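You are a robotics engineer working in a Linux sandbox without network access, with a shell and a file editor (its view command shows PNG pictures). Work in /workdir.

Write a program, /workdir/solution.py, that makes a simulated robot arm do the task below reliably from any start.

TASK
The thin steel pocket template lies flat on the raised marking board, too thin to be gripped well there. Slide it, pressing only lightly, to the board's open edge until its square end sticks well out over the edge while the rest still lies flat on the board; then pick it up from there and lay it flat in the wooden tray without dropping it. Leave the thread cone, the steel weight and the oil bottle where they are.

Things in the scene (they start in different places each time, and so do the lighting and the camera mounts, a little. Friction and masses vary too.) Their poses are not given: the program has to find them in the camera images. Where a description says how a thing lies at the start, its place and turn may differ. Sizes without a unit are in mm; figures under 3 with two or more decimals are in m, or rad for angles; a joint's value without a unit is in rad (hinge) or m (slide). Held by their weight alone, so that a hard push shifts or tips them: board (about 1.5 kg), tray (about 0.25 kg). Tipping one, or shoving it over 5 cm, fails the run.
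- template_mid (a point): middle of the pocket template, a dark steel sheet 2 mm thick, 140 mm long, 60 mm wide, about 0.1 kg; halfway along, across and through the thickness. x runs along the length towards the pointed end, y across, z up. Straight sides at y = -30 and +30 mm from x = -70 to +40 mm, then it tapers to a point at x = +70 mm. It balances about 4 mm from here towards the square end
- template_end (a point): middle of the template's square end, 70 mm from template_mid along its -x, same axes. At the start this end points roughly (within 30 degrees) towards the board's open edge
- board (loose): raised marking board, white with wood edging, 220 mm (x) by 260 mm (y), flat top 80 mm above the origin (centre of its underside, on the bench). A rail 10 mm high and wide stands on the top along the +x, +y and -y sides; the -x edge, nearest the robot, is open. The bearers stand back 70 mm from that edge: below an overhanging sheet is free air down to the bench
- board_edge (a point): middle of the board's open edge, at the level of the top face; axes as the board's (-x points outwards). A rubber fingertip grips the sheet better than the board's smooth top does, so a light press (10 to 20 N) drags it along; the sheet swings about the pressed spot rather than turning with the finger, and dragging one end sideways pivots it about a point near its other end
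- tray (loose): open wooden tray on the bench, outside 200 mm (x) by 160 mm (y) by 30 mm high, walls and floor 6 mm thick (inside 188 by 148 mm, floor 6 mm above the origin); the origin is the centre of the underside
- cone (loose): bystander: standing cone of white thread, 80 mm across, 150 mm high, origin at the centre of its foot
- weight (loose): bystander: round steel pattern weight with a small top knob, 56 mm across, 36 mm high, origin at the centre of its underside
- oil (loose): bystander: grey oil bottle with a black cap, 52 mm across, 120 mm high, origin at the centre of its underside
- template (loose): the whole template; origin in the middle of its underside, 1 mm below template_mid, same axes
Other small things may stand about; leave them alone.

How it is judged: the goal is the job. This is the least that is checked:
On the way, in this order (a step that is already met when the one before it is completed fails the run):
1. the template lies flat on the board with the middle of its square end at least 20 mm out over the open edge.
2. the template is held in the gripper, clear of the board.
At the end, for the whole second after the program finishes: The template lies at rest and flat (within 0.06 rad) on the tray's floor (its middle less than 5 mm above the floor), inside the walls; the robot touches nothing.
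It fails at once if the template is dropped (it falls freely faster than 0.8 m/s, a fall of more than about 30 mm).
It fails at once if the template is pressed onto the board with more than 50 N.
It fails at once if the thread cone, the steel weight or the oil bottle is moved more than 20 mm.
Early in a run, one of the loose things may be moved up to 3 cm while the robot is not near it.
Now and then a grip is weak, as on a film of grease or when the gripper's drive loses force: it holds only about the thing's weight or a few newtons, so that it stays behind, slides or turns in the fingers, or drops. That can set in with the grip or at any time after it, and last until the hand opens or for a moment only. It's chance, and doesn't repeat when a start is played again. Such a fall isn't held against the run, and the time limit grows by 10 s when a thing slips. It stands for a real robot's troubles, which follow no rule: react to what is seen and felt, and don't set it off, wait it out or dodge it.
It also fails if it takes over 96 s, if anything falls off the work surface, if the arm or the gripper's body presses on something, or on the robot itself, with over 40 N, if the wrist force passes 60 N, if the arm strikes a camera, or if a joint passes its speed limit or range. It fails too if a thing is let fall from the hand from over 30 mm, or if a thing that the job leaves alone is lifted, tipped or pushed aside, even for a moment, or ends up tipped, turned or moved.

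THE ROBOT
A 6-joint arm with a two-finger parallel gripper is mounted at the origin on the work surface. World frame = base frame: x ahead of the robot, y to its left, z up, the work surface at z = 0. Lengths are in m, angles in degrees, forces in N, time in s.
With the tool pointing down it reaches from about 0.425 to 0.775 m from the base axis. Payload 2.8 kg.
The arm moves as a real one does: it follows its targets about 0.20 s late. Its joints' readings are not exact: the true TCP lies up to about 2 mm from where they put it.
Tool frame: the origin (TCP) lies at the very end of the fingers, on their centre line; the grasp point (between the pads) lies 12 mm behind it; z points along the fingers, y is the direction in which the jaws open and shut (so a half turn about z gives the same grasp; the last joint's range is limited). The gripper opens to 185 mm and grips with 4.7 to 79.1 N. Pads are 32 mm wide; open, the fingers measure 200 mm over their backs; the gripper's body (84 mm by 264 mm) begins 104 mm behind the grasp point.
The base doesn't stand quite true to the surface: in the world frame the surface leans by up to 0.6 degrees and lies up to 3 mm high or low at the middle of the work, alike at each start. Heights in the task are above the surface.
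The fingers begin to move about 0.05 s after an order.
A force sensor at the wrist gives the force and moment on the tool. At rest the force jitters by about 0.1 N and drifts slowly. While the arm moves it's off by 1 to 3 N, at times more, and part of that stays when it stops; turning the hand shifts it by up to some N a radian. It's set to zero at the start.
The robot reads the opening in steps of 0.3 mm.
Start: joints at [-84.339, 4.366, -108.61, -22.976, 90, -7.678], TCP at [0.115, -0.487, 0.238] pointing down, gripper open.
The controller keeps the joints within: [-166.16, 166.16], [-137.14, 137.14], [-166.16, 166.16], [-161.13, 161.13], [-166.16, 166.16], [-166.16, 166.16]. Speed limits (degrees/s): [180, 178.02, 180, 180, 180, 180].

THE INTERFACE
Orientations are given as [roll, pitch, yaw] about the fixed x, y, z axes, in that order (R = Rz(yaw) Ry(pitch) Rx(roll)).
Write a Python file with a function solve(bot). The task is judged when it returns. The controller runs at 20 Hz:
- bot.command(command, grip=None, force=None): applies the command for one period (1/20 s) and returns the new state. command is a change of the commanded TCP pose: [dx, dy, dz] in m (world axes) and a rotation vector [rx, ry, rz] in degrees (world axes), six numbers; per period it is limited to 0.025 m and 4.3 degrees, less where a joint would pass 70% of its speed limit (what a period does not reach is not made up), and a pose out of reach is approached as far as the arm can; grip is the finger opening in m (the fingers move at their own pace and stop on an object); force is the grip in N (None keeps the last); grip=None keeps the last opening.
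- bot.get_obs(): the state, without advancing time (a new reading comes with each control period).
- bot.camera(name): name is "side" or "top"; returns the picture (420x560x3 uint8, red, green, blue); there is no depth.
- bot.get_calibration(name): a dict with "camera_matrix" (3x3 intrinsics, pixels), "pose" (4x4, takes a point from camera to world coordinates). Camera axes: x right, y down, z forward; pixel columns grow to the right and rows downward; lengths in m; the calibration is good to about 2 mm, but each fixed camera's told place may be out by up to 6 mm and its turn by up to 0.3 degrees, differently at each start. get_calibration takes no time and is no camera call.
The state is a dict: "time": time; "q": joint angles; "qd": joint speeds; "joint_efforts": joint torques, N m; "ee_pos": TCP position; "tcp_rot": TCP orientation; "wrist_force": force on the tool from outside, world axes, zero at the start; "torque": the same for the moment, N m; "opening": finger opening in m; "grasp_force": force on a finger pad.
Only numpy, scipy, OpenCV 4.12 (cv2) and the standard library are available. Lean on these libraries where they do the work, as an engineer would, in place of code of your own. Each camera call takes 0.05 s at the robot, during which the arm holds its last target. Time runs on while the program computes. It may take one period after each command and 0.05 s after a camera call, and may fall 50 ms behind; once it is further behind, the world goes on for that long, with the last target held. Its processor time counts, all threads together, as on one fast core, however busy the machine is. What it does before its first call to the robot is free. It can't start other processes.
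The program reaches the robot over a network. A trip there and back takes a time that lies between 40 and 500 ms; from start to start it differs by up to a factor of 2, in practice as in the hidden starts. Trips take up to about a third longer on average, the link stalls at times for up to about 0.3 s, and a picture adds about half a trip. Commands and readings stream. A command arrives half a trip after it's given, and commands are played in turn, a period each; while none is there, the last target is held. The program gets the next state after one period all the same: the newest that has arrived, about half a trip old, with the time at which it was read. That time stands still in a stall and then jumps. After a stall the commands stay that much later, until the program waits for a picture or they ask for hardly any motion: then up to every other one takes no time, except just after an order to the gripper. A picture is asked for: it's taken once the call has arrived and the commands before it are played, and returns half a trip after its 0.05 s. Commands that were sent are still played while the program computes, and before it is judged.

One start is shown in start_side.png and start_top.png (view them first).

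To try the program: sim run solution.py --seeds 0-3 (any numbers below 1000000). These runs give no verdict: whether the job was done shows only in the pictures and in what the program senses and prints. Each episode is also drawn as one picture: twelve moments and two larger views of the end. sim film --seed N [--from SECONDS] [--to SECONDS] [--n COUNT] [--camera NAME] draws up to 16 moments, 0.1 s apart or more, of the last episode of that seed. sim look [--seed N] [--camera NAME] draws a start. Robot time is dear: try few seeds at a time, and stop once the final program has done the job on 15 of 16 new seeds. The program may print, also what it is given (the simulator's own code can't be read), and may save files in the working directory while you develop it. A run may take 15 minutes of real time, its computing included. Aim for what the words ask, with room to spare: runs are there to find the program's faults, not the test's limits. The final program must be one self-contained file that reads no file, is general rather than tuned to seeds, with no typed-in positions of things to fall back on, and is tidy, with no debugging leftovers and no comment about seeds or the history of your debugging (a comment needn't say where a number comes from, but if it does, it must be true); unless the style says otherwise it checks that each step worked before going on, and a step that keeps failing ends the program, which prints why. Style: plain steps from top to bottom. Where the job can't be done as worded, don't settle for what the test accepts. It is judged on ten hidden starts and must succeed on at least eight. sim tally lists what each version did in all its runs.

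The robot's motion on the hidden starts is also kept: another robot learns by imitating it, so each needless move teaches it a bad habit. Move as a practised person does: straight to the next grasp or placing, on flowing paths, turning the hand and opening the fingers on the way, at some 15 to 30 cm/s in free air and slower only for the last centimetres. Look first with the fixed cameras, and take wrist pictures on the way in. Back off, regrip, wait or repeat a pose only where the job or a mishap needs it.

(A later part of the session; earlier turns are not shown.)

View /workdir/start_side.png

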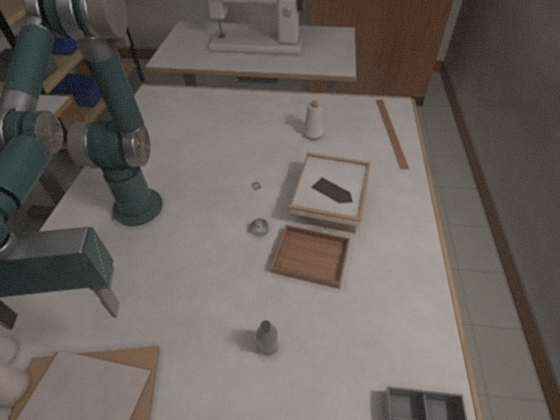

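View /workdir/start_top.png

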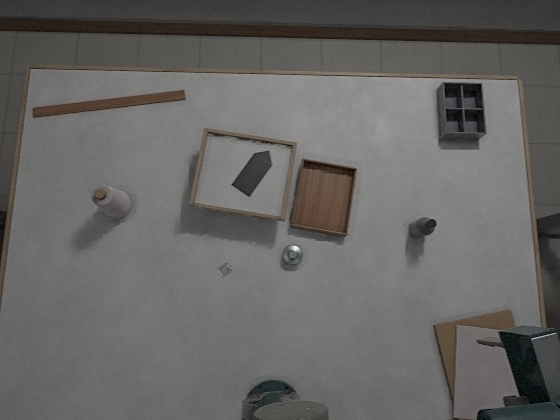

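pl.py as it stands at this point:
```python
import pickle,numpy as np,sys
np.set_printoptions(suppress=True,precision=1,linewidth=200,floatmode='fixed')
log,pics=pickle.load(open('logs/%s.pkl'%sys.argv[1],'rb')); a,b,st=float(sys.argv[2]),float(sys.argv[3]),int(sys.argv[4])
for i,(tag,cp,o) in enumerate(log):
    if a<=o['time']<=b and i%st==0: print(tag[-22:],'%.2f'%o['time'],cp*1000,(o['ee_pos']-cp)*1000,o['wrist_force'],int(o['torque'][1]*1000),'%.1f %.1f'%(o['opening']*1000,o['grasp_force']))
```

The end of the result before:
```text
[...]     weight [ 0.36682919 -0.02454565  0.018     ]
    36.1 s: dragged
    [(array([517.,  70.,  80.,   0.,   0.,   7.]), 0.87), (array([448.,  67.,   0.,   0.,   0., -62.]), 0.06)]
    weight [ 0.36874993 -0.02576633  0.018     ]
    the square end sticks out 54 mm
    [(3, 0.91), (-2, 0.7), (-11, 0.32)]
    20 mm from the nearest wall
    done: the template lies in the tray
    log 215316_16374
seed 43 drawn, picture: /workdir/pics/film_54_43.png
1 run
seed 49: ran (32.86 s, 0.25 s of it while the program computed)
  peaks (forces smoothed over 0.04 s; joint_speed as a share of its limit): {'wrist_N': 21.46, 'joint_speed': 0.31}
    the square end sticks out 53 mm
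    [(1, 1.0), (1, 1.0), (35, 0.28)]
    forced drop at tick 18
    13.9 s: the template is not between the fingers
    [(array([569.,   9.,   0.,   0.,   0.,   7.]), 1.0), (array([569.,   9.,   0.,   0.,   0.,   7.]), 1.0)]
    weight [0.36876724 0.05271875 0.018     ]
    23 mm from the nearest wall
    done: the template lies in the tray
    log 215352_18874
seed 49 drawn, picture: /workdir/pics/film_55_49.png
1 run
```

```bash
cd /workdir; python3 pl.py 215316_16374 23 27.2 2; echo; python3 pl.py 215273_13356 22.8 27.5 3; sim film --seed 43 --from 22 --to 55 --n 16
```

```text
drag_flat/move 23.00 [529.9  66.9 111.8] [-1.5  2.1 53.2] [-1.1 -0.4  0.1] -104 0.3 0.0
drag_flat/move 23.11 [529.9  66.9 105.9] [-1.3  0.1 40.9] [-1.5 -0.6 -1.0] -67 0.3 0.0
drag_flat/move 23.21 [529.9  66.9 100.7] [-1.2 -0.4 34.9] [-1.9  0.3 -0.2] -74 0.3 0.0
drag_flat/move 23.29 [529.9  66.9  97.5] [-0.7 -0.6 31.8] [-1.7  0.2 -0.5] -48 0.3 0.0
drag_flat/move 23.39 [529.9  66.9  96.5] [ 0.1 -0.6 26.3] [-1.5 -0.3  0.2] -63 0.3 0.0
drag_flat/move 23.51 [529.9  66.9  96.4] [ 0.2 -0.6 18.3] [-1.6 -0.4 -0.5] -72 0.3 0.0
drag_flat/feel_down 23.60 [529.9  66.9  96.0] [ 0.1 -0.7 12.8] [-2.1  0.3 -0.2] -72 0.3 0.0
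drag_flat/feel_down 23.70 [529.9  66.9  95.6] [-0.1 -0.7  7.7] [-1.8 -0.1 -0.2] -58 0.3 0.0
drag_flat/feel_down 23.81 [529.9  66.9  95.2] [-0.2 -0.8  4.3] [-2.0 -0.0 -0.5] -59 0.3 0.0
drag_flat/feel_down 23.91 [529.9  66.9  94.8] [-0.1 -0.7  3.2] [-1.7 -0.1 -0.2] -50 0.3 0.0
drag_flat/feel_down 23.98 [529.9  66.9  94.4] [ 0.1 -0.7  3.2] [-1.8 -0.0  0.0] -70 0.3 0.0
drag_flat/feel_down 24.09 [529.9  66.9  94.0] [ 0.2 -0.8  3.1] [-1.7 -0.4 -0.0] -56 0.3 0.0
drag_flat/feel_down 24.20 [529.9  66.9  93.6] [ 0.2 -0.7  2.9] [-1.8 -0.1 -0.0] -66 0.3 0.0
drag_flat/feel_down 24.29 [529.9  66.9  93.2] [ 0.2 -0.8  2.9] [-1.8 -0.2 -0.0] -71 0.3 0.0
drag_flat/feel_down 24.39 [529.9  66.9  92.8] [ 0.1 -0.7  2.8] [-1.7 -0.2  0.1] -63 0.3 0.0
drag_flat/feel_down 24.51 [529.9  66.9  92.4] [ 0.1 -0.7  2.7] [-1.7 -0.4  0.0] -53 0.3 0.0
drag_flat/feel_down 24.61 [529.9  66.9  92.0] [ 0.1 -0.8  2.7] [-1.8  0.0  0.1] -65 0.3 0.0
drag_flat/feel_down 24.70 [529.9  66.9  91.6] [ 0.1 -0.7  2.7] [-1.9 -0.0  0.1] -62 0.3 0.0
drag_flat/feel_down 24.81 [529.9  66.9  91.2] [ 0.1 -0.8  2.7] [-1.8 -0.1 -0.0] -74 0.3 0.0
drag_flat/feel_down 24.89 [529.9  66.9  90.8] [ 0.1 -0.7  2.7] [-1.8 -0.3  0.3] -63 0.3 0.0
drag_flat/feel_down 25.01 [529.9  66.9  90.4] [ 0.1 -0.7  2.6] [-1.7 -0.2  0.2] -55 0.3 0.0
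drag_flat/feel_down 25.11 [529.9  66.9  90.0] [ 0.1 -0.8  2.6] [-1.9 -0.2 -0.1] -69 0.3 0.0
drag_flat/feel_down 25.19 [529.9  66.9  89.6] [ 0.1 -0.8  2.7] [-1.6  0.0  0.1] -69 0.3 0.0
drag_flat/feel_down 25.29 [529.9  66.9  89.2] [ 0.1 -0.7  2.7] [-1.8 -0.1 -0.1] -70 0.3 0.0
drag_flat/feel_down 25.41 [529.9  66.9  88.8] [ 0.1 -0.8  2.6] [-1.6 -0.1 -0.2] -57 0.3 0.0
drag_flat/feel_down 25.50 [529.9  66.9  88.4] [ 0.1 -0.8  2.7] [-1.6 -0.1  0.1] -63 0.3 0.0
drag_flat/feel_down 25.61 [529.9  66.9  88.0] [ 0.1 -0.7  2.6] [-1.7 -0.1 -0.0] -62 0.3 0.0
drag_flat/feel_down 25.70 [529.9  66.9  87.6] [ 0.1 -0.7  2.7] [-2.1 -0.1  0.8] -8 0.3 0.5
drag_flat 25.81 [529.9  66.9  89.2] [ 0.3 -0.7  0.9] [-3.1  0.2  3.3] 222 0.3 1.6
drag_flat/drag 25.91 [529.8  67.1  89.0] [ 0.6 -0.8  0.9] [-3.5  0.7  5.5] 337 0.3 2.8
drag_flat/drag 26.00 [529.7  67.9  88.8] [ 0.9 -1.6  1.0] [-4.2  1.2  7.4] 474 0.3 3.8
drag_flat/drag 26.10 [529.4  70.0  88.4] [ 1.5 -3.8  1.4] [-4.6  1.3  9.4] 598 0.3 4.7
drag_flat/drag 26.21 [528.9  73.8  88.0] [ 2.1 -7.5  1.7] [-4.7  1.4  9.3] 580 0.3 4.7
drag_flat/drag 26.30 [528.1  78.9  86.8] [  2.8 -12.6   3.0] [-4.2 -0.1  9.0] 447 0.3 4.4
drag_flat/drag 26.38 [527.3  84.6  90.9] [  3.6 -18.2  -1.2] [-2.7 -0.7  8.1] 56 0.3 3.8
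drag_flat/drag 26.48 [526.5  89.8  90.9] [  4.2 -22.4  -1.2] [-1.6 -0.7  4.2] -171 0.3 1.9
drag_flat/drag 26.61 [526.0  93.6  90.7] [  4.0 -22.8  -1.3] [-1.6 -1.0  0.2] -108 0.3 0.2
drag_flat/drag 26.70 [525.7  95.7  90.5] [  3.2 -20.9  -1.7] [-1.8 -0.6  0.4] -67 0.3 0.1
drag_flat/drag 26.81 [525.5  96.5  90.3] [  1.4 -16.0  -2.3] [-1.6  0.2 -0.5] -76 0.3 0.0
drag_flat/drag 26.91 [525.5  96.6  90.1] [ -0.3 -10.9  -2.2] [-1.6 -0.1 -0.2] -76 0.3 0.0
look_again/move 26.99 [525.5  96.6  90.1] [-1.1 -7.1 -1.5] [-1.6 -0.2  0.3] -69 0.3 0.0
look_again/move 27.09 [525.5  96.0  91.8] [-1.6 -3.3 -2.8] [-1.9  0.2  0.0] -46 0.3 0.0
look_again/move 27.20 [525.3  94.1  97.4] [-0.9  0.6 -7.6] [-1.6  0.1  0.0] -71 0.3 0.0

e_from_bench/feel_down 22.90 [454.5  62.8   2.0] [ 0.1 -0.4  1.7] [-2.3 -0.4  0.1] 4 78.0 0.0
e_from_bench/feel_down 23.06 [454.5  62.8   1.7] [ 0.1 -0.4  1.7] [-2.2 -0.4  0.1] 10 78.0 0.0
e_from_bench/feel_down 23.21 [454.5  62.8   1.4] [ 0.1 -0.4  1.7] [-2.4 -0.5  0.1] -7 78.0 0.0
e_from_bench/feel_down 23.35 [454.5  62.8   1.1] [ 0.0 -0.4  1.7] [-2.1 -0.6  0.1] 0 78.0 0.0
e_from_bench/feel_down 23.50 [454.5  62.8   0.8] [ 0.1 -0.4  1.7] [-2.3 -0.6  0.1] -10 78.0 0.0
e_from_bench/feel_down 23.66 [454.5  62.8   0.5] [ 0.1 -0.4  1.7] [-4.9 -0.4  4.5] 704 78.0 2.2
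take_from_bench 23.79 [454.5  62.8   1.7] [ 0.1 -0.4  0.6] [-8.8 -0.6 11.0] 1745 78.0 5.5
take_from_bench 23.95 [454.5  62.8   1.7] [ 0.1 -0.4  0.5] [-13.6  -1.0  19.0] 3031 78.0 9.4
take_from_bench 24.03 [454.5  62.8   1.7] [ 0.1 -0.4  0.6] [-11.3  -1.1  17.2] 2186 77.7 9.0
take_from_bench 24.25 [454.5  62.8   1.7] [ 0.2 -0.4  0.6] [-2.2 -0.5  8.4] 86 73.3 4.2
take_from_bench 24.40 [454.5  62.8   1.7] [ 0.2 -0.4  0.6] [-2.3 -0.4  8.4] 79 69.9 4.2
take_from_bench 24.57 [454.5  62.8   1.7] [ 0.2 -0.4  0.6] [-2.1  0.0  8.3] 89 66.1 4.3
take_from_bench/move 24.69 [454.5  62.8   1.7] [ 0.2 -0.4  0.6] [-2.1 -0.4  8.4] 88 63.0 4.2
take_from_bench/move 24.85 [454.5  62.8   2.3] [ 0.2 -0.4 -0.1] [-2.2 -0.6  8.3] 91 59.6 10.5
take_from_bench/move 25.00 [454.5  62.8   4.0] [ 0.2 -0.4 -1.8] [-2.2 -0.6  8.3] 81 59.3 12.8
take_from_bench/move 25.15 [454.5  62.8   5.0] [ 0.2 -0.4 -2.8] [-2.3 -0.3  8.2] 81 59.3 12.8
take_from_bench/move 25.31 [454.5  62.8   5.2] [ 0.1 -0.4 -2.8] [-4.2 -1.1 12.1] 454 58.3 18.7
take_from_bench/move 25.45 [454.5  62.8   7.3] [-1.1 -0.4 -4.5] [-2.5 -0.5 -1.2] 4 57.7 9.4
take_from_bench/move 25.62 [454.5  62.8  14.2] [-1.2 -0.4 -9.7] [-2.0 -0.5 -1.0] -16 57.7 9.5
take_from_bench/move 25.76 [454.5  62.8  23.1] [ -1.4  -0.4 -17.9] [-2.3 -0.3 -1.1] -14 57.7 9.4
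take_from_bench/move 25.90 [454.5  62.8  32.2] [ -2.0  -0.5 -24.7] [-2.4 -0.4 -0.9] 16 57.7 9.4
take_from_bench/move 26.06 [454.5  62.8  43.3] [ -0.8  -0.5 -28.4] [-2.1 -0.3 -0.8] -29 57.7 9.6
take_from_bench/move 26.21 [454.5  62.8  59.2] [ -0.0  -0.5 -35.3] [-2.5 -0.7 -1.0] -4 57.7 9.6
take_from_bench/move 26.35 [454.5  62.8  77.1] [  0.0  -0.5 -44.6] [-2.2 -0.2 -1.3] -14 57.7 9.6
take_from_bench/move 26.49 [454.5  62.8  95.1] [ -0.3  -0.6 -52.3] [-2.1 -0.4 -1.3] -10 57.7 9.5
take_from_bench/move 26.67 [454.5  62.8 109.5] [ -0.2  -0.5 -49.1] [-2.8 -0.4 -1.0] -11 57.7 9.6
take_from_bench/move 26.79 [454.5  62.8 114.7] [  0.0  -0.5 -39.6] [-2.7 -0.3 -1.0] -8 57.7 9.6
lay_in_tray/move 26.95 [454.7  62.6 115.0] [  0.1  -0.3 -21.2] [-2.4 -0.3 -0.7] -5 57.7 9.6
lay_in_tray/move 27.10 [460.1  54.7 115.0] [-4.8  7.5 -6.8] [-2.2 -0.0 -0.7] -9 57.7 9.6
lay_in_tray/move 27.26 [477.6  29.3 115.0] [-22.6  33.0  -0.5] [-2.4 -0.6 -0.6] -3 57.7 9.6
lay_in_tray/move 27.39 [500.5  -3.9 115.0] [-44.6  64.0   0.4] [-2.8  0.2 -1.4] 61 57.7 9.5
picture: /workdir/pics/part_0_43.png
```

View /workdir/pics/part_0_43.png

```bash
cd /workdir; sed -n '/^class Scene/,$p' solution.py
```

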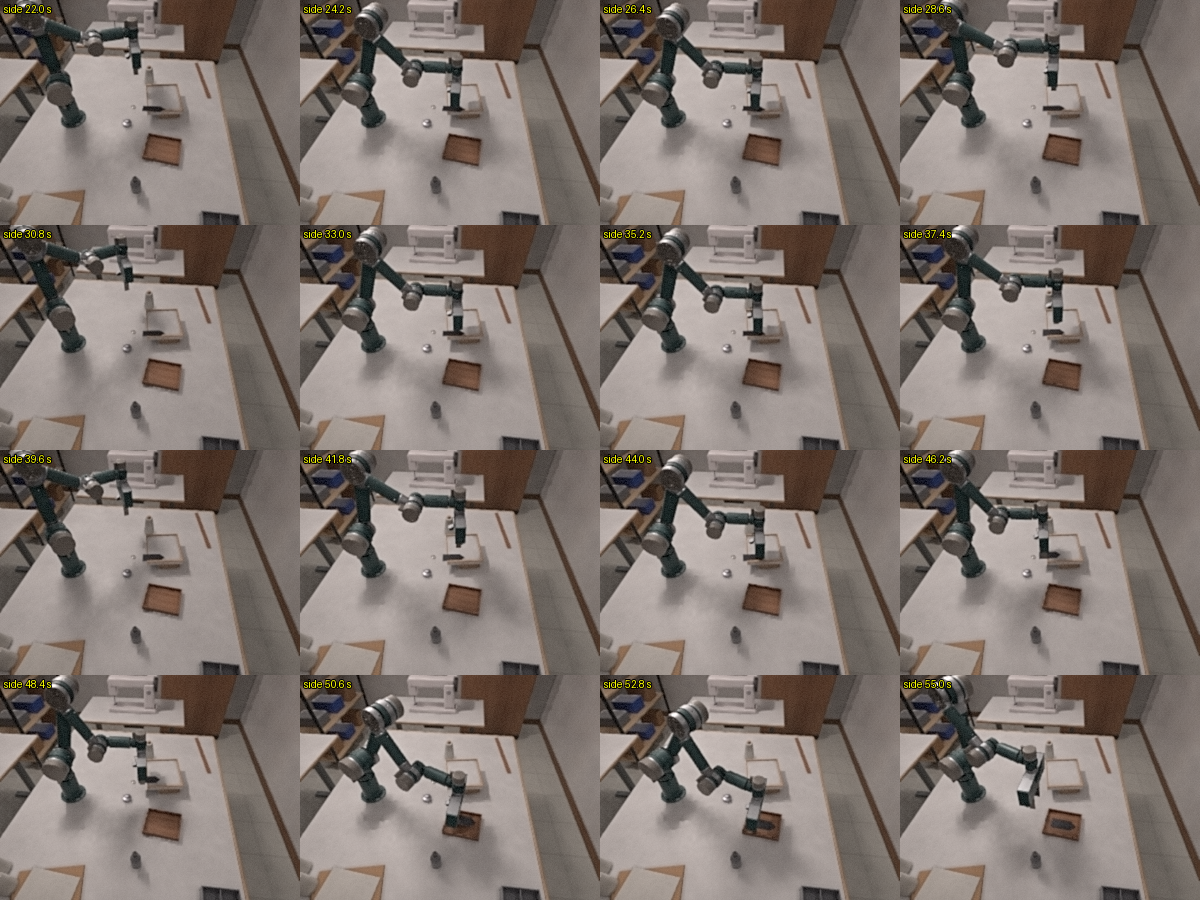

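```text
class Scene:
    """Where the things are, as last seen. It starts with a look while the arm is out of the way."""

    def __init__(self, arm):
        self.arm = arm
        self.shift = {"top": np.zeros(3), "side": np.zeros(3)}
        views = top, side = self.look("top", "side")
        board = sure(find_board([top], REACH_CENTRE, REACH_HALF, fan(0, 33)), "board")
        # Each camera's told place is a little off: move both until they agree on the board.
        gap = (sure(find_board([side], board, (0.04, 0.04), fan(board[5], 6)), "board") - board)[:3]
        self.shift = {"top": gap * (0.5, 0.4, 0), "side": -gap * (0.5, 0.6, 0)}
        top.eye += self.shift["top"]
        side.eye += self.shift["side"]
        self.board = board + np.r_[self.shift["top"], 0, 0, 0]
        self.sheet = sure(find_sheet([top], raised(self.board, BOARD_TOP), BOARD_HALF - 0.03,
                                     fan(board[5], 48, 4)), "template")
        views = self.past_board(views)
        self.tray = sure(find_tray(views[:1], REACH_CENTRE, REACH_HALF, fan(0, 33)), "tray")
        self.cone = find_disc(views, "wood", np.r_[REACH_CENTRE, CONE_TOP], (0.22, 0.55))
        self.oil = find_disc(views, "steel", np.r_[REACH_CENTRE, OIL_TOP], (0.22, 0.55))
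        self.height_error = 0.0     # of the surfaces, as felt by the fingertips

    def look(self, *cameras):
        bot = self.arm.bot
        return [View(bot.camera(name), bot.get_calibration(name), self.shift[name]).without(*self.arm.hulls())
                for name in cameras]

    def past_board(self, views):
        """The views without what the board hides."""
        slab = to_world(self.board, box(BOARD_HALF + 0.003, BOARD_TOP - 0.015, BOARD_TOP + RAIL))
        return [view.without(slab) for view in views]

    def update_board(self, views):
        """Follow the board and the sheet that lies on it."""
        board = follow(views, BOARD_MODEL, find_board, self.board)
        sheet = follow(views, SHEET_MODEL, find_sheet, self.sheet)
        if board is None or sheet is None:
            raise Mishap("the template is not seen on the board")
        self.board, self.sheet = board, sheet

    def update_tray(self, views):
        """Follow the tray and the tall things that may stand beside it."""
        views = self.past_board(views)
        tray = follow(views, TRAY_MODEL, find_tray, self.tray)
        if tray is None:
            raise Mishap("the tray is not seen")
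        self.tray = tray
        self.cone = find_disc(views, "wood", self.cone, (0.04, 0.04))
        self.oil = find_disc(views, "steel", self.oil, (0.04, 0.04))

    def search_sheet(self):
        """Find the sheet wherever it has come to rest, on the board's level or below it."""
        views = top, _ = self.look("top", "side")
        self.board = sure(find_board(views, self.board, (0.05, 0.05), fan(self.board[5], 15)), "board")
        self.tray = sure(find_tray(self.past_board(views), self.tray, (0.06, 0.06), fan(self.tray[5], 21)), "tray")
        bottle = flat_pose(self.oil, 0.0, 0.0)
        top = top.without(to_world(bottle, box((0.03, 0.03), 0.0, OIL_TOP)))
        fits = []
        for height, seen in ((BOARD_TOP, [top, views[1]]), (TRAY_WALL, self.past_board([top, views[1]]))):
            pose, _ = find_sheet(seen[:1], np.r_[REACH_CENTRE - (0.05, 0), height], REACH_HALF, fan(0, 180, 5))
            for _ in range(4):
                pose, _ = fit(seen[:1], SHEET_MODEL, self.settled(pose, top.eye, height == BOARD_TOP))
            fits.append(fit(seen, SHEET_MODEL, pose, reaches=(2.5,)))
        print([(np.round(p * (1000, 1000, 1000, 57, 57, 57)), round(float(q), 2)) for p, q in fits])
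        pose, share = max(fits, key=lambda found: found[1])
        if share < 0.5:
            raise Failure("cannot find the template")
        self.sheet = pose
        top = self.past_board([top])[0].without(to_world(pose, box(SHEET_HALF + 0.004, 0.0, 0.0)))
        self.weight = find_disc([top], "steel", np.r_[pose[:2], WEIGHT_HEIGHT / 2], (0.2, 0.2), WEIGHT_RADIUS)
        print("weight", self.weight)

    def ground(self, points, with_board=True):
        """Height of the bench, the tray or the board under each point."""
        inset = np.min(TRAY_HALF - np.abs(to_local(self.tray, points)[:, :2]), axis=1)
        height = np.select([inset > TRAY_WALL, inset > 0], [TRAY_WALL, TRAY_RIM])
        if with_board:
            x, y, _ = to_local(self.board, points).T
            inset = np.minimum(BOARD_HALF[0] - x, BOARD_HALF[1] - np.abs(y))
            inset[x < -BOARD_HALF[0]] = -1
            height = np.select([inset > RAIL, inset > 0], [BOARD_TOP, BOARD_TOP + RAIL], height)
        return height

    def settled(self, pose, eye, with_board):
        """The pose, on the same line of sight, in which the sheet's balance point lies lowest."""
        grid = np.mgrid[-0.066:0.067:0.003, -0.027:0.028:0.003].reshape(2, -1).T
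        grid = grid[grid[:, 0] + np.abs(grid[:, 1]) < 0.067]
        plane = np.c_[np.ones(len(grid)), grid]
        ground = self.ground(to_world(pose, level(grid)), with_board)
        z, along, across = linprog((1, SHEET_BALANCE, 0), -plane, -ground,
                                   bounds=[(0, None), (-0.85, 0.85), (-0.85, 0.85)]).x
        middle = eye + (pose[:3] - eye) * (z - eye[2]) / (pose[2] - eye[2])
        return np.r_[middle, np.arcsin(across), -np.arcsin(along), pose[5]]

    def lies_flat_at(self, height):
        return abs(self.sheet[2] - height) < 0.003 and is_level(self.sheet)

    def beyond_edge(self, points):
        """How far points stick out past the board's open edge."""
        return -BOARD_HALF[0] - to_local(self.board, points)[..., 0]

    def tray_margin(self, points):
        """The least room between points and the tray's walls, or the board where it overhangs them."""
        walls = np.min(TRAY_HALF - TRAY_WALL - np.abs(to_local(self.tray, points)[:, :2]))
        return min(walls, distance_to_box(self.board, BOARD_HALF, points).min())

    def body_margin(self, hand):
        """The least room between the gripper's body and the tall things."""
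        return distance_to_box(hand, BODY_HALF, [self.cone, self.oil]).min() - TOP_RADIUS


# ---------------------------------------------------------------- moving

class Arm:
    """Keeps the commanded pose of the hand and plays smooth paths."""

    UPRIGHT = Rotation.from_euler("x", np.pi)

    def __init__(self, bot):
        self.bot = bot
        self.state = bot.get_obs()
        self.force = GRIP_FORCE
        self.target = flat_pose(self.pose(), self.pose()[2], self.pose()[5])

    def pose(self):
        tool = Rotation.from_euler("xyz", self.state["tcp_rot"], degrees=True)
        return np.r_[self.state["ee_pos"], (tool * self.UPRIGHT).as_euler("xyz")]

    def hulls(self):
        """Convex lumps, as corner points, that together cover the fingers, the hand and the forearm."""
        self.state = self.bot.get_obs()
        hand = self.pose()
        wrist = to_world(hand, (0, 0, 0.25))
        reach = np.hypot(*wrist[:2])
        forearm = flat_pose(wrist / 2, wrist[2], np.arctan2(wrist[1], wrist[0]))
        return [to_world(hand, box((PAD_HALF + 0.003, self.state["opening"] / 2 + 0.01), 0.0, BODY_START)),
                to_world(hand, box(BODY_HALF, BODY_START, 0.19)),
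                to_world(hand, box((0.04, 0.04), 0.19, 0.32)),
                to_world(forearm, box((reach / 2, 0.045), -0.04, 0.05)),
                to_world(forearm, box((reach / 2 - 0.09, 0.10), -0.05, 0.08) - (0.09, 0.06, 0))]

    def step(self, pose, grip=None):
        spin = (turn(pose) * turn(self.target).inv()).as_rotvec(degrees=True)
        self.state = self.bot.command(np.r_[pose[:3] - self.target[:3], spin], grip=grip, force=self.force)
        self.target = np.array(pose)

    def path(self, *legs, ease=0.4):
        """Poses, one per period, through (pose, speed) legs, rounded off over `ease` seconds."""
        poses, times = [self.target], [0.0]
        for pose, speed in legs:
            change = pose - poses[-1]
            times.append(times[-1] + max(np.linalg.norm(change[:3]) / speed, np.linalg.norm(change[3:]), 1e-3))
            poses.append(pose)
        half = round(ease / PERIOD / 2)
        ticks = PERIOD * np.arange(1 - 2 * half, np.ceil(times[-1] / PERIOD) + 2 * half + 1)
        corners = np.column_stack([np.interp(ticks, times, column) for column in np.transpose(poses)])
        window = np.hanning(2 * half + 3)[1:-1, None]
        return convolve(corners, window / window.sum(), mode="valid")

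    def move(self, *legs, ease=0.4, grip=None, grip_after=0.0, watch=None, limit=22.0):
        """Play a path, setting the fingers on the way. `watch` is called each period and may raise."""
        before = self.state["wrist_force"]
        for tick, pose in enumerate(self.path(*legs, ease=ease)):
            self.step(pose, grip if tick * PERIOD >= grip_after else None)
            if np.linalg.norm(self.state["wrist_force"] - before) > limit:
                raise Mishap("the hand met something on its way")
            if watch:
                watch()

    def feel_down(self, surface, speed=FEELING, doubt=HEIGHT_DOUBT):
        """Creep down until the fingertips touch a surface at about the given height.

        Returns the surface's height and the wrist's vertical force before the touch.
        """
        wrist, pad, last_news = [], [], None
        while self.target[2] > surface - 2 * doubt:
            wrist.append(self.state["wrist_force"][2])
            pad.append(self.state["grasp_force"])
            stalled, last_news = self.state["time"] == last_news, self.state["time"]
            self.step(raised(self.target, 0.0 if stalled else -speed * PERIOD))
            free = np.median(wrist[-12:])
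            touching = self.state["grasp_force"] - min(pad[-6:]) > 0.8 or self.state["wrist_force"][2] - free > 7
            if touching and self.state["ee_pos"][2] < surface + doubt:
                return self.state["ee_pos"][2], free
        raise Mishap("the fingertips felt no surface")

    def drag(self, goal, free_force, profile=lambda pose: 0.0):
        """Move to a level goal, pressing down lightly. `profile` gives the surface's rise on the way."""
        base = self.target[2]
        for pose in self.path((at_height(goal, base), SLIDING), ease=0.6):
            excess = self.state["wrist_force"][2] - free_force - PRESS_FORCE
            if excess > 20:
                raise Mishap("the press grew too hard")
            base += np.clip(1.2e-5 * excess, -1e-4, 3e-4)
            self.step(at_height(pose, base + profile(pose)))

    def set_fingers(self, opening):
        """Move the fingers and wait until they stand still."""
        start, ordered = self.state["opening"], self.state["time"]
        while self.state["time"] < ordered + 1.5:
            before = self.state
            self.step(self.target, opening)
            still = self.state["time"] > before["time"] and abs(self.state["opening"] - before["opening"]) < 0.001
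            if still and abs(self.state["opening"] - start) > 0.005:
                return

    def holding(self):
        return abs(self.state["opening"] - 2 * SHEET_HALF[1]) < 0.005 and self.state["grasp_force"] > 0

    def check_holding(self):
        if not self.holding():
            raise Mishap("the template is not between the fingers")


# ---------------------------------------------------------------- the steps

def press_pose(scene):
    return shifted(scene.sheet, (PRESS_SPOT, 0, SHEET_THICKNESS))


def overhang_grip(scene):
    """Hand pose across the overhang, as far along the sheet as the board's edge lets the fingers go."""
    sheet = scene.sheet
    room = scene.beyond_edge(to_world(sheet, fingertips(GRIP_OPENING))).min() - EDGE_GAP
    return shifted(sheet, (room / np.cos(sheet[5] - scene.board[5]), 0, -GRIP_DEPTH))


def can_grip_overhang(scene):
    """Whether the sheet is about square to the edge, with most of a pad's width sticking out."""
    square = np.cos(scene.sheet[5] - scene.board[5]) > 0.9
    return square and to_local(overhang_grip(scene), scene.sheet[:3])[0] < SHEET_HALF[0] - 0.006


def slide_out(arm, scene):
    """Drag the sheet to the open edge, and end with the open hand above the overhang."""
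    arm.move((raised(press_pose(scene), 0.10), FAST), ease=0.6, grip=PRESS_OPENING)
    scene.update_board(scene.look("side"))
    press = press_pose(scene)
    arm.move((raised(press, 0.025), FAST), (raised(press, HEIGHT_DOUBT), NEAR))
    height, free_force = arm.feel_down(press[2])
    scene.height_error = height - press[2]

    across = np.clip(to_local(scene.board, press[:3])[1], -0.06, 0.06)
    scene.sheet = shifted(scene.board, (SHEET_HALF[0] - BOARD_HALF[0] - OVERHANG, across, BOARD_TOP))
    arm.step(at_height(arm.target, height - 0.0012))
    arm.drag(press_pose(scene), free_force)

    arm.move((raised(arm.target, 0.018), NEAR), (at_height(overhang_grip(scene), height + 0.016), NEAR),
             grip=GRIP_OPENING, grip_after=0.45)
    views = scene.look("side", "top")
    scene.update_board(views)
    scene.update_tray(views)
    overhang = scene.beyond_edge(to_world(scene.sheet, (-SHEET_HALF[0], 0, 0)))
    print(f"the square end sticks out {1000 * overhang:.0f} mm")
    if not can_grip_overhang(scene):
        raise Mishap("the overhang is too short or too skew to grip")


def hangs_down(scene, hold):
    """Whether the side camera sees the held sheet turned down in the fingers."""
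    views = scene.look("side")
    hand = scene.arm.pose()
    fits = [fit(views, SHEET_MODEL, shifted(hand + (0, 0, 0, 0, pitch, 0), hold), [0, 1, 4])
            for pitch in np.radians([0, 12, 24])]
    print([(round(np.degrees(p[4])), round(float(s), 2)) for p, s in fits])
    pose, share = max(fits, key=lambda found: found[1])
    return share >= SURE and pose[4] - hand[4] > np.radians(12)


def take_overhang(arm, scene):
    """Grip the overhang and lift the sheet off the board. Returns the sheet's middle in the hand's frame."""
    grip = overhang_grip(scene)
    hold = to_local(grip, scene.sheet[:3])
    grip = raised(grip, scene.height_error - 0.001)
    arm.move((raised(grip, 0.018), FAST), (grip, NEAR / 2), grip=GRIP_OPENING)
    arm.force = GRIP_FORCE
    arm.set_fingers(SQUEEZE)
    arm.check_holding()
    arm.move((at_height(grip, CARRY_HEIGHT), NEAR), watch=arm.check_holding)
    turned = hangs_down(scene, hold)
    arm.check_holding()
    if turned:
        arm.move((grip, NEAR / 2))
        arm.set_fingers(GRIP_OPENING)
        raise Mishap("the template turned in the fingers and was put back")
    return hold


def laying_pose(scene, hold):
    """Hand pose on the tray's floor with the most room for the sheet, the fingers and the gripper's body."""
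    best_room, best = -np.inf, None
    for across, yaw in product(np.linspace(-0.024, 0.024, 5), fan(0, 20, 10)):
        sheet = shifted(scene.tray, (0, across, TRAY_WALL)) + (0, 0, 0, 0, 0, yaw)
        hand = shifted(sheet, (-hold[0], 0, 0))
        inside = np.vstack([to_world(sheet, level(rectangle(SHEET_HALF))),
                            to_world(hand, fingertips(RELEASE_OPENING))])
        room = min(scene.tray_margin(inside), scene.body_margin(hand)) - 0.1 * abs(across)
        if room > best_room:
            best_room, best = room, hand
    if best_room < 0:
        raise Failure("no room for the hand at the tray")
    return raised(best, scene.height_error)


def lay_in_tray(arm, scene, hold):
    """Carry the sheet to the tray, lower it to the floor and let go."""
    hand = laying_pose(scene, hold)
    hand[4] = 0.7 * hold[2] / (hold[0] + SHEET_HALF[0])     # the point comes down with the fingertips
    way = np.linspace(arm.target, at_height(hand, arm.target[2]), 20)
    near_board = distance_to_box(scene.board, BOARD_HALF, way[:, :3] + (hold[0], 0, 0)) < 0.075
    past_board = way[np.flatnonzero(near_board).max(initial=0)]
    arm.move((past_board, FAST), (raised(hand, 0.055), FAST), (raised(hand, 0.02), NEAR),
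             (raised(hand, 0.003), NEAR / 2), watch=arm.check_holding)
    height, _ = arm.feel_down(hand[2])
    arm.step(at_height(arm.target, height + 0.0003))
    arm.set_fingers(RELEASE_OPENING)
    scene.sheet = shifted(flat_pose(hand, TRAY_WALL, hand[5]), (hold[0], 0, 0))


def withdraw_and_check(arm, scene):
    """Take the hand up and back out of the cameras' way, and see that the sheet lies in the tray."""
    up = flat_pose(arm.target, 0.06, arm.target[5])
    radius = np.hypot(*up[:2])
    back = flat_pose(up[:2] * max(radius - 0.12, REACH_MIN) / radius, 0.14, up[5])
    arm.move((up, 0.2), (back, FAST))
    views = scene.past_board(scene.look("side", "top"))
    sheet = follow(views, SHEET_MODEL, find_sheet, scene.sheet)
    if sheet is None or scene.tray_margin(to_world(sheet, level(SHEET))) < 0.005:
        raise Mishap("the template is not seen well inside the tray")
    print(f"{1000 * scene.tray_margin(to_world(sheet, level(SHEET))):.0f} mm from the nearest wall")
    scene.sheet = sheet


# ---------------------------------------------------------------- after a mishap

def look_again(arm, scene):
    """Lift the empty hand and find the sheet: still on the board, or else from further away."""
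    here = arm.pose()
    arm.move((flat_pose(here, max(here[2], CARRY_HEIGHT), here[5]), NEAR), limit=np.inf)
    if scene.lies_flat_at(BOARD_TOP):
        sheet, share = fit(scene.look("side", "top"), SHEET_MODEL, scene.sheet)
        if share > 0.85 and scene.beyond_edge(sheet[:3]) < -0.005:
            scene.sheet = sheet
            return
    aside = flat_pose(0.46 * np.array([np.cos(0.85), np.sin(0.85)]), CLEAR_HEIGHT, 0.4)
    arm.move((at_height(arm.target, CLEAR_HEIGHT), FAST), (aside, FAST), (aside, FAST))
    scene.search_sheet()


def upright(yaw):
    """The yaw, or its opposite, whichever keeps the hand facing forward."""
    return (yaw + np.pi / 2) % np.pi - np.pi / 2


def drag_flat(arm, scene):
    """Drag a sheet that leans on a rail or a wall downhill, until it comes off and lies flat."""
    sheet, on_board = scene.sheet, scene.sheet[2] > BOARD_TOP / 2
    downhill = to_world(sheet, (0, 0, 1)) - sheet[:3]
    downhill = np.r_[downhill[:2] / np.linalg.norm(downhill[:2]), 0, 0, 0, 0]
    spot = to_local(sheet, sheet[:3] + downhill[:3]) * (0.035, 0.014, 0) + (0.015, 0, SHEET_THICKNESS)
    tips = level(rectangle((PAD_HALF, FINGER_THICKNESS))) + spot
    distances, heights = [], []
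    for distance in np.arange(0, 0.12, 0.004):
        moved = sheet + distance * downhill
        moved = scene.settled(moved, raised(moved, 1.0)[:3], on_board)
        if distances and is_level(moved):
            break
        distances.append(distance)
        heights.append(to_world(moved, tips)[:, 2].max())
    else:
        raise Failure("the template leans where it cannot be dragged flat")
    press = flat_pose(to_world(sheet, spot), heights[0], upright(sheet[5]))
    goal = press + (distance + 0.01) * downhill
    around = np.vstack([to_world(pose, outline(level(rectangle((0.02, 0.012))), 0.004)[0]) for pose in (press, goal)])
    if scene.ground(around).max() > press[2] + TRAY_RIM / 2 or scene.body_margin(goal) < 0:
        raise Failure("the template leans where the fingers cannot get at it")

    arm.move((at_height(press, CLEAR_HEIGHT), FAST), (raised(press, 0.05), FAST), (raised(press, 0.008), NEAR / 2),
             grip=0.0)
    height, free_force = arm.feel_down(press[2], doubt=0.012, speed=0.004)
    arm.step(at_height(arm.target, height - 0.001))
    arm.drag(goal, free_force, lambda pose: np.interp((pose - press) @ downhill, distances, heights) - heights[0])


def take_from_bench(arm, scene):
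    """Pinch the fallen sheet by its long edges with the fingertips on the bench, and lift it.

    Returns the sheet's middle in the hand's frame.
    """
    sheet = scene.sheet
    around, _ = outline(level(rectangle((PAD_HALF + 0.004, RELEASE_OPENING / 2 + FINGER_THICKNESS + 0.004))), 0.004)
    for along in (0.0, -0.015, 0.015, -0.03, 0.025, -0.04, -0.05, -0.058):
        grip = flat_pose(to_world(sheet, (along, 0, 0)), scene.height_error, upright(sheet[5]))
        points = to_world(grip, around)
        off_weight = np.linalg.norm(points[:, :2] - scene.weight[:2], axis=1).min() > WEIGHT_RADIUS + 0.004
        if off_weight and not scene.ground(points).any() and scene.body_margin(grip) > 0:
            break
    else:
        raise Failure("the template lies where the fingers cannot get at it")
    arm.move((at_height(grip, CLEAR_HEIGHT), FAST), (raised(grip, 0.05), FAST), (raised(grip, 0.0025), NEAR / 2),
             grip=RELEASE_OPENING)
    height, _ = arm.feel_down(grip[2], speed=0.002)     # the bench is much harder than the board
    arm.force = PINCH_FORCE                             # a hard or quick pinch rides up over the sheet
    for opening in np.linspace(RELEASE_OPENING, 2 * SHEET_HALF[1] - 0.004, 20):
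        arm.step(at_height(arm.target, height - 0.0006), opening)
    arm.move((raised(grip, 0.004), FEELING * 3), grip=SQUEEZE)
    away = grip - scene.board
    crowded = distance_to_box(scene.board, BOARD_HALF, to_world(sheet, SHEET_MODEL.points)).min() < 0.01
    lift = grip + np.r_[0.03 * crowded * away[:2] / np.linalg.norm(away[:2]), 0, 0, 0, 0]
    arm.move((raised(lift, 0.04), NEAR / 2), (at_height(lift, CARRY_HEIGHT), NEAR), watch=arm.check_holding)
    return to_local(grip, sheet[:3]) * (1, 0, 0)


def solve(bot):
    arm = Arm(bot)
    try:
        scene = Scene(arm)
        for _ in range(ATTEMPTS):
            try:
                if scene.lies_flat_at(BOARD_TOP):
                    if not can_grip_overhang(scene):
                        slide_out(arm, scene)
                    hold = take_overhang(arm, scene)
                elif scene.lies_flat_at(0.0):
                    hold = take_from_bench(arm, scene)
                else:
                    drag_flat(arm, scene)
                    raise Mishap("dragged")
                lay_in_tray(arm, scene, hold)
                withdraw_and_check(arm, scene)
            except Mishap as mishap:
                print(f"{arm.state['time']:.1f} s: {mishap}")
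                look_again(arm, scene)
            if scene.lies_flat_at(TRAY_WALL):
                print("done: the template lies in the tray")
                return
        raise Failure(f"{ATTEMPTS} attempts went wrong")
    except (Failure, Mishap) as failure:
        print(f"stopped: {failure}")
```

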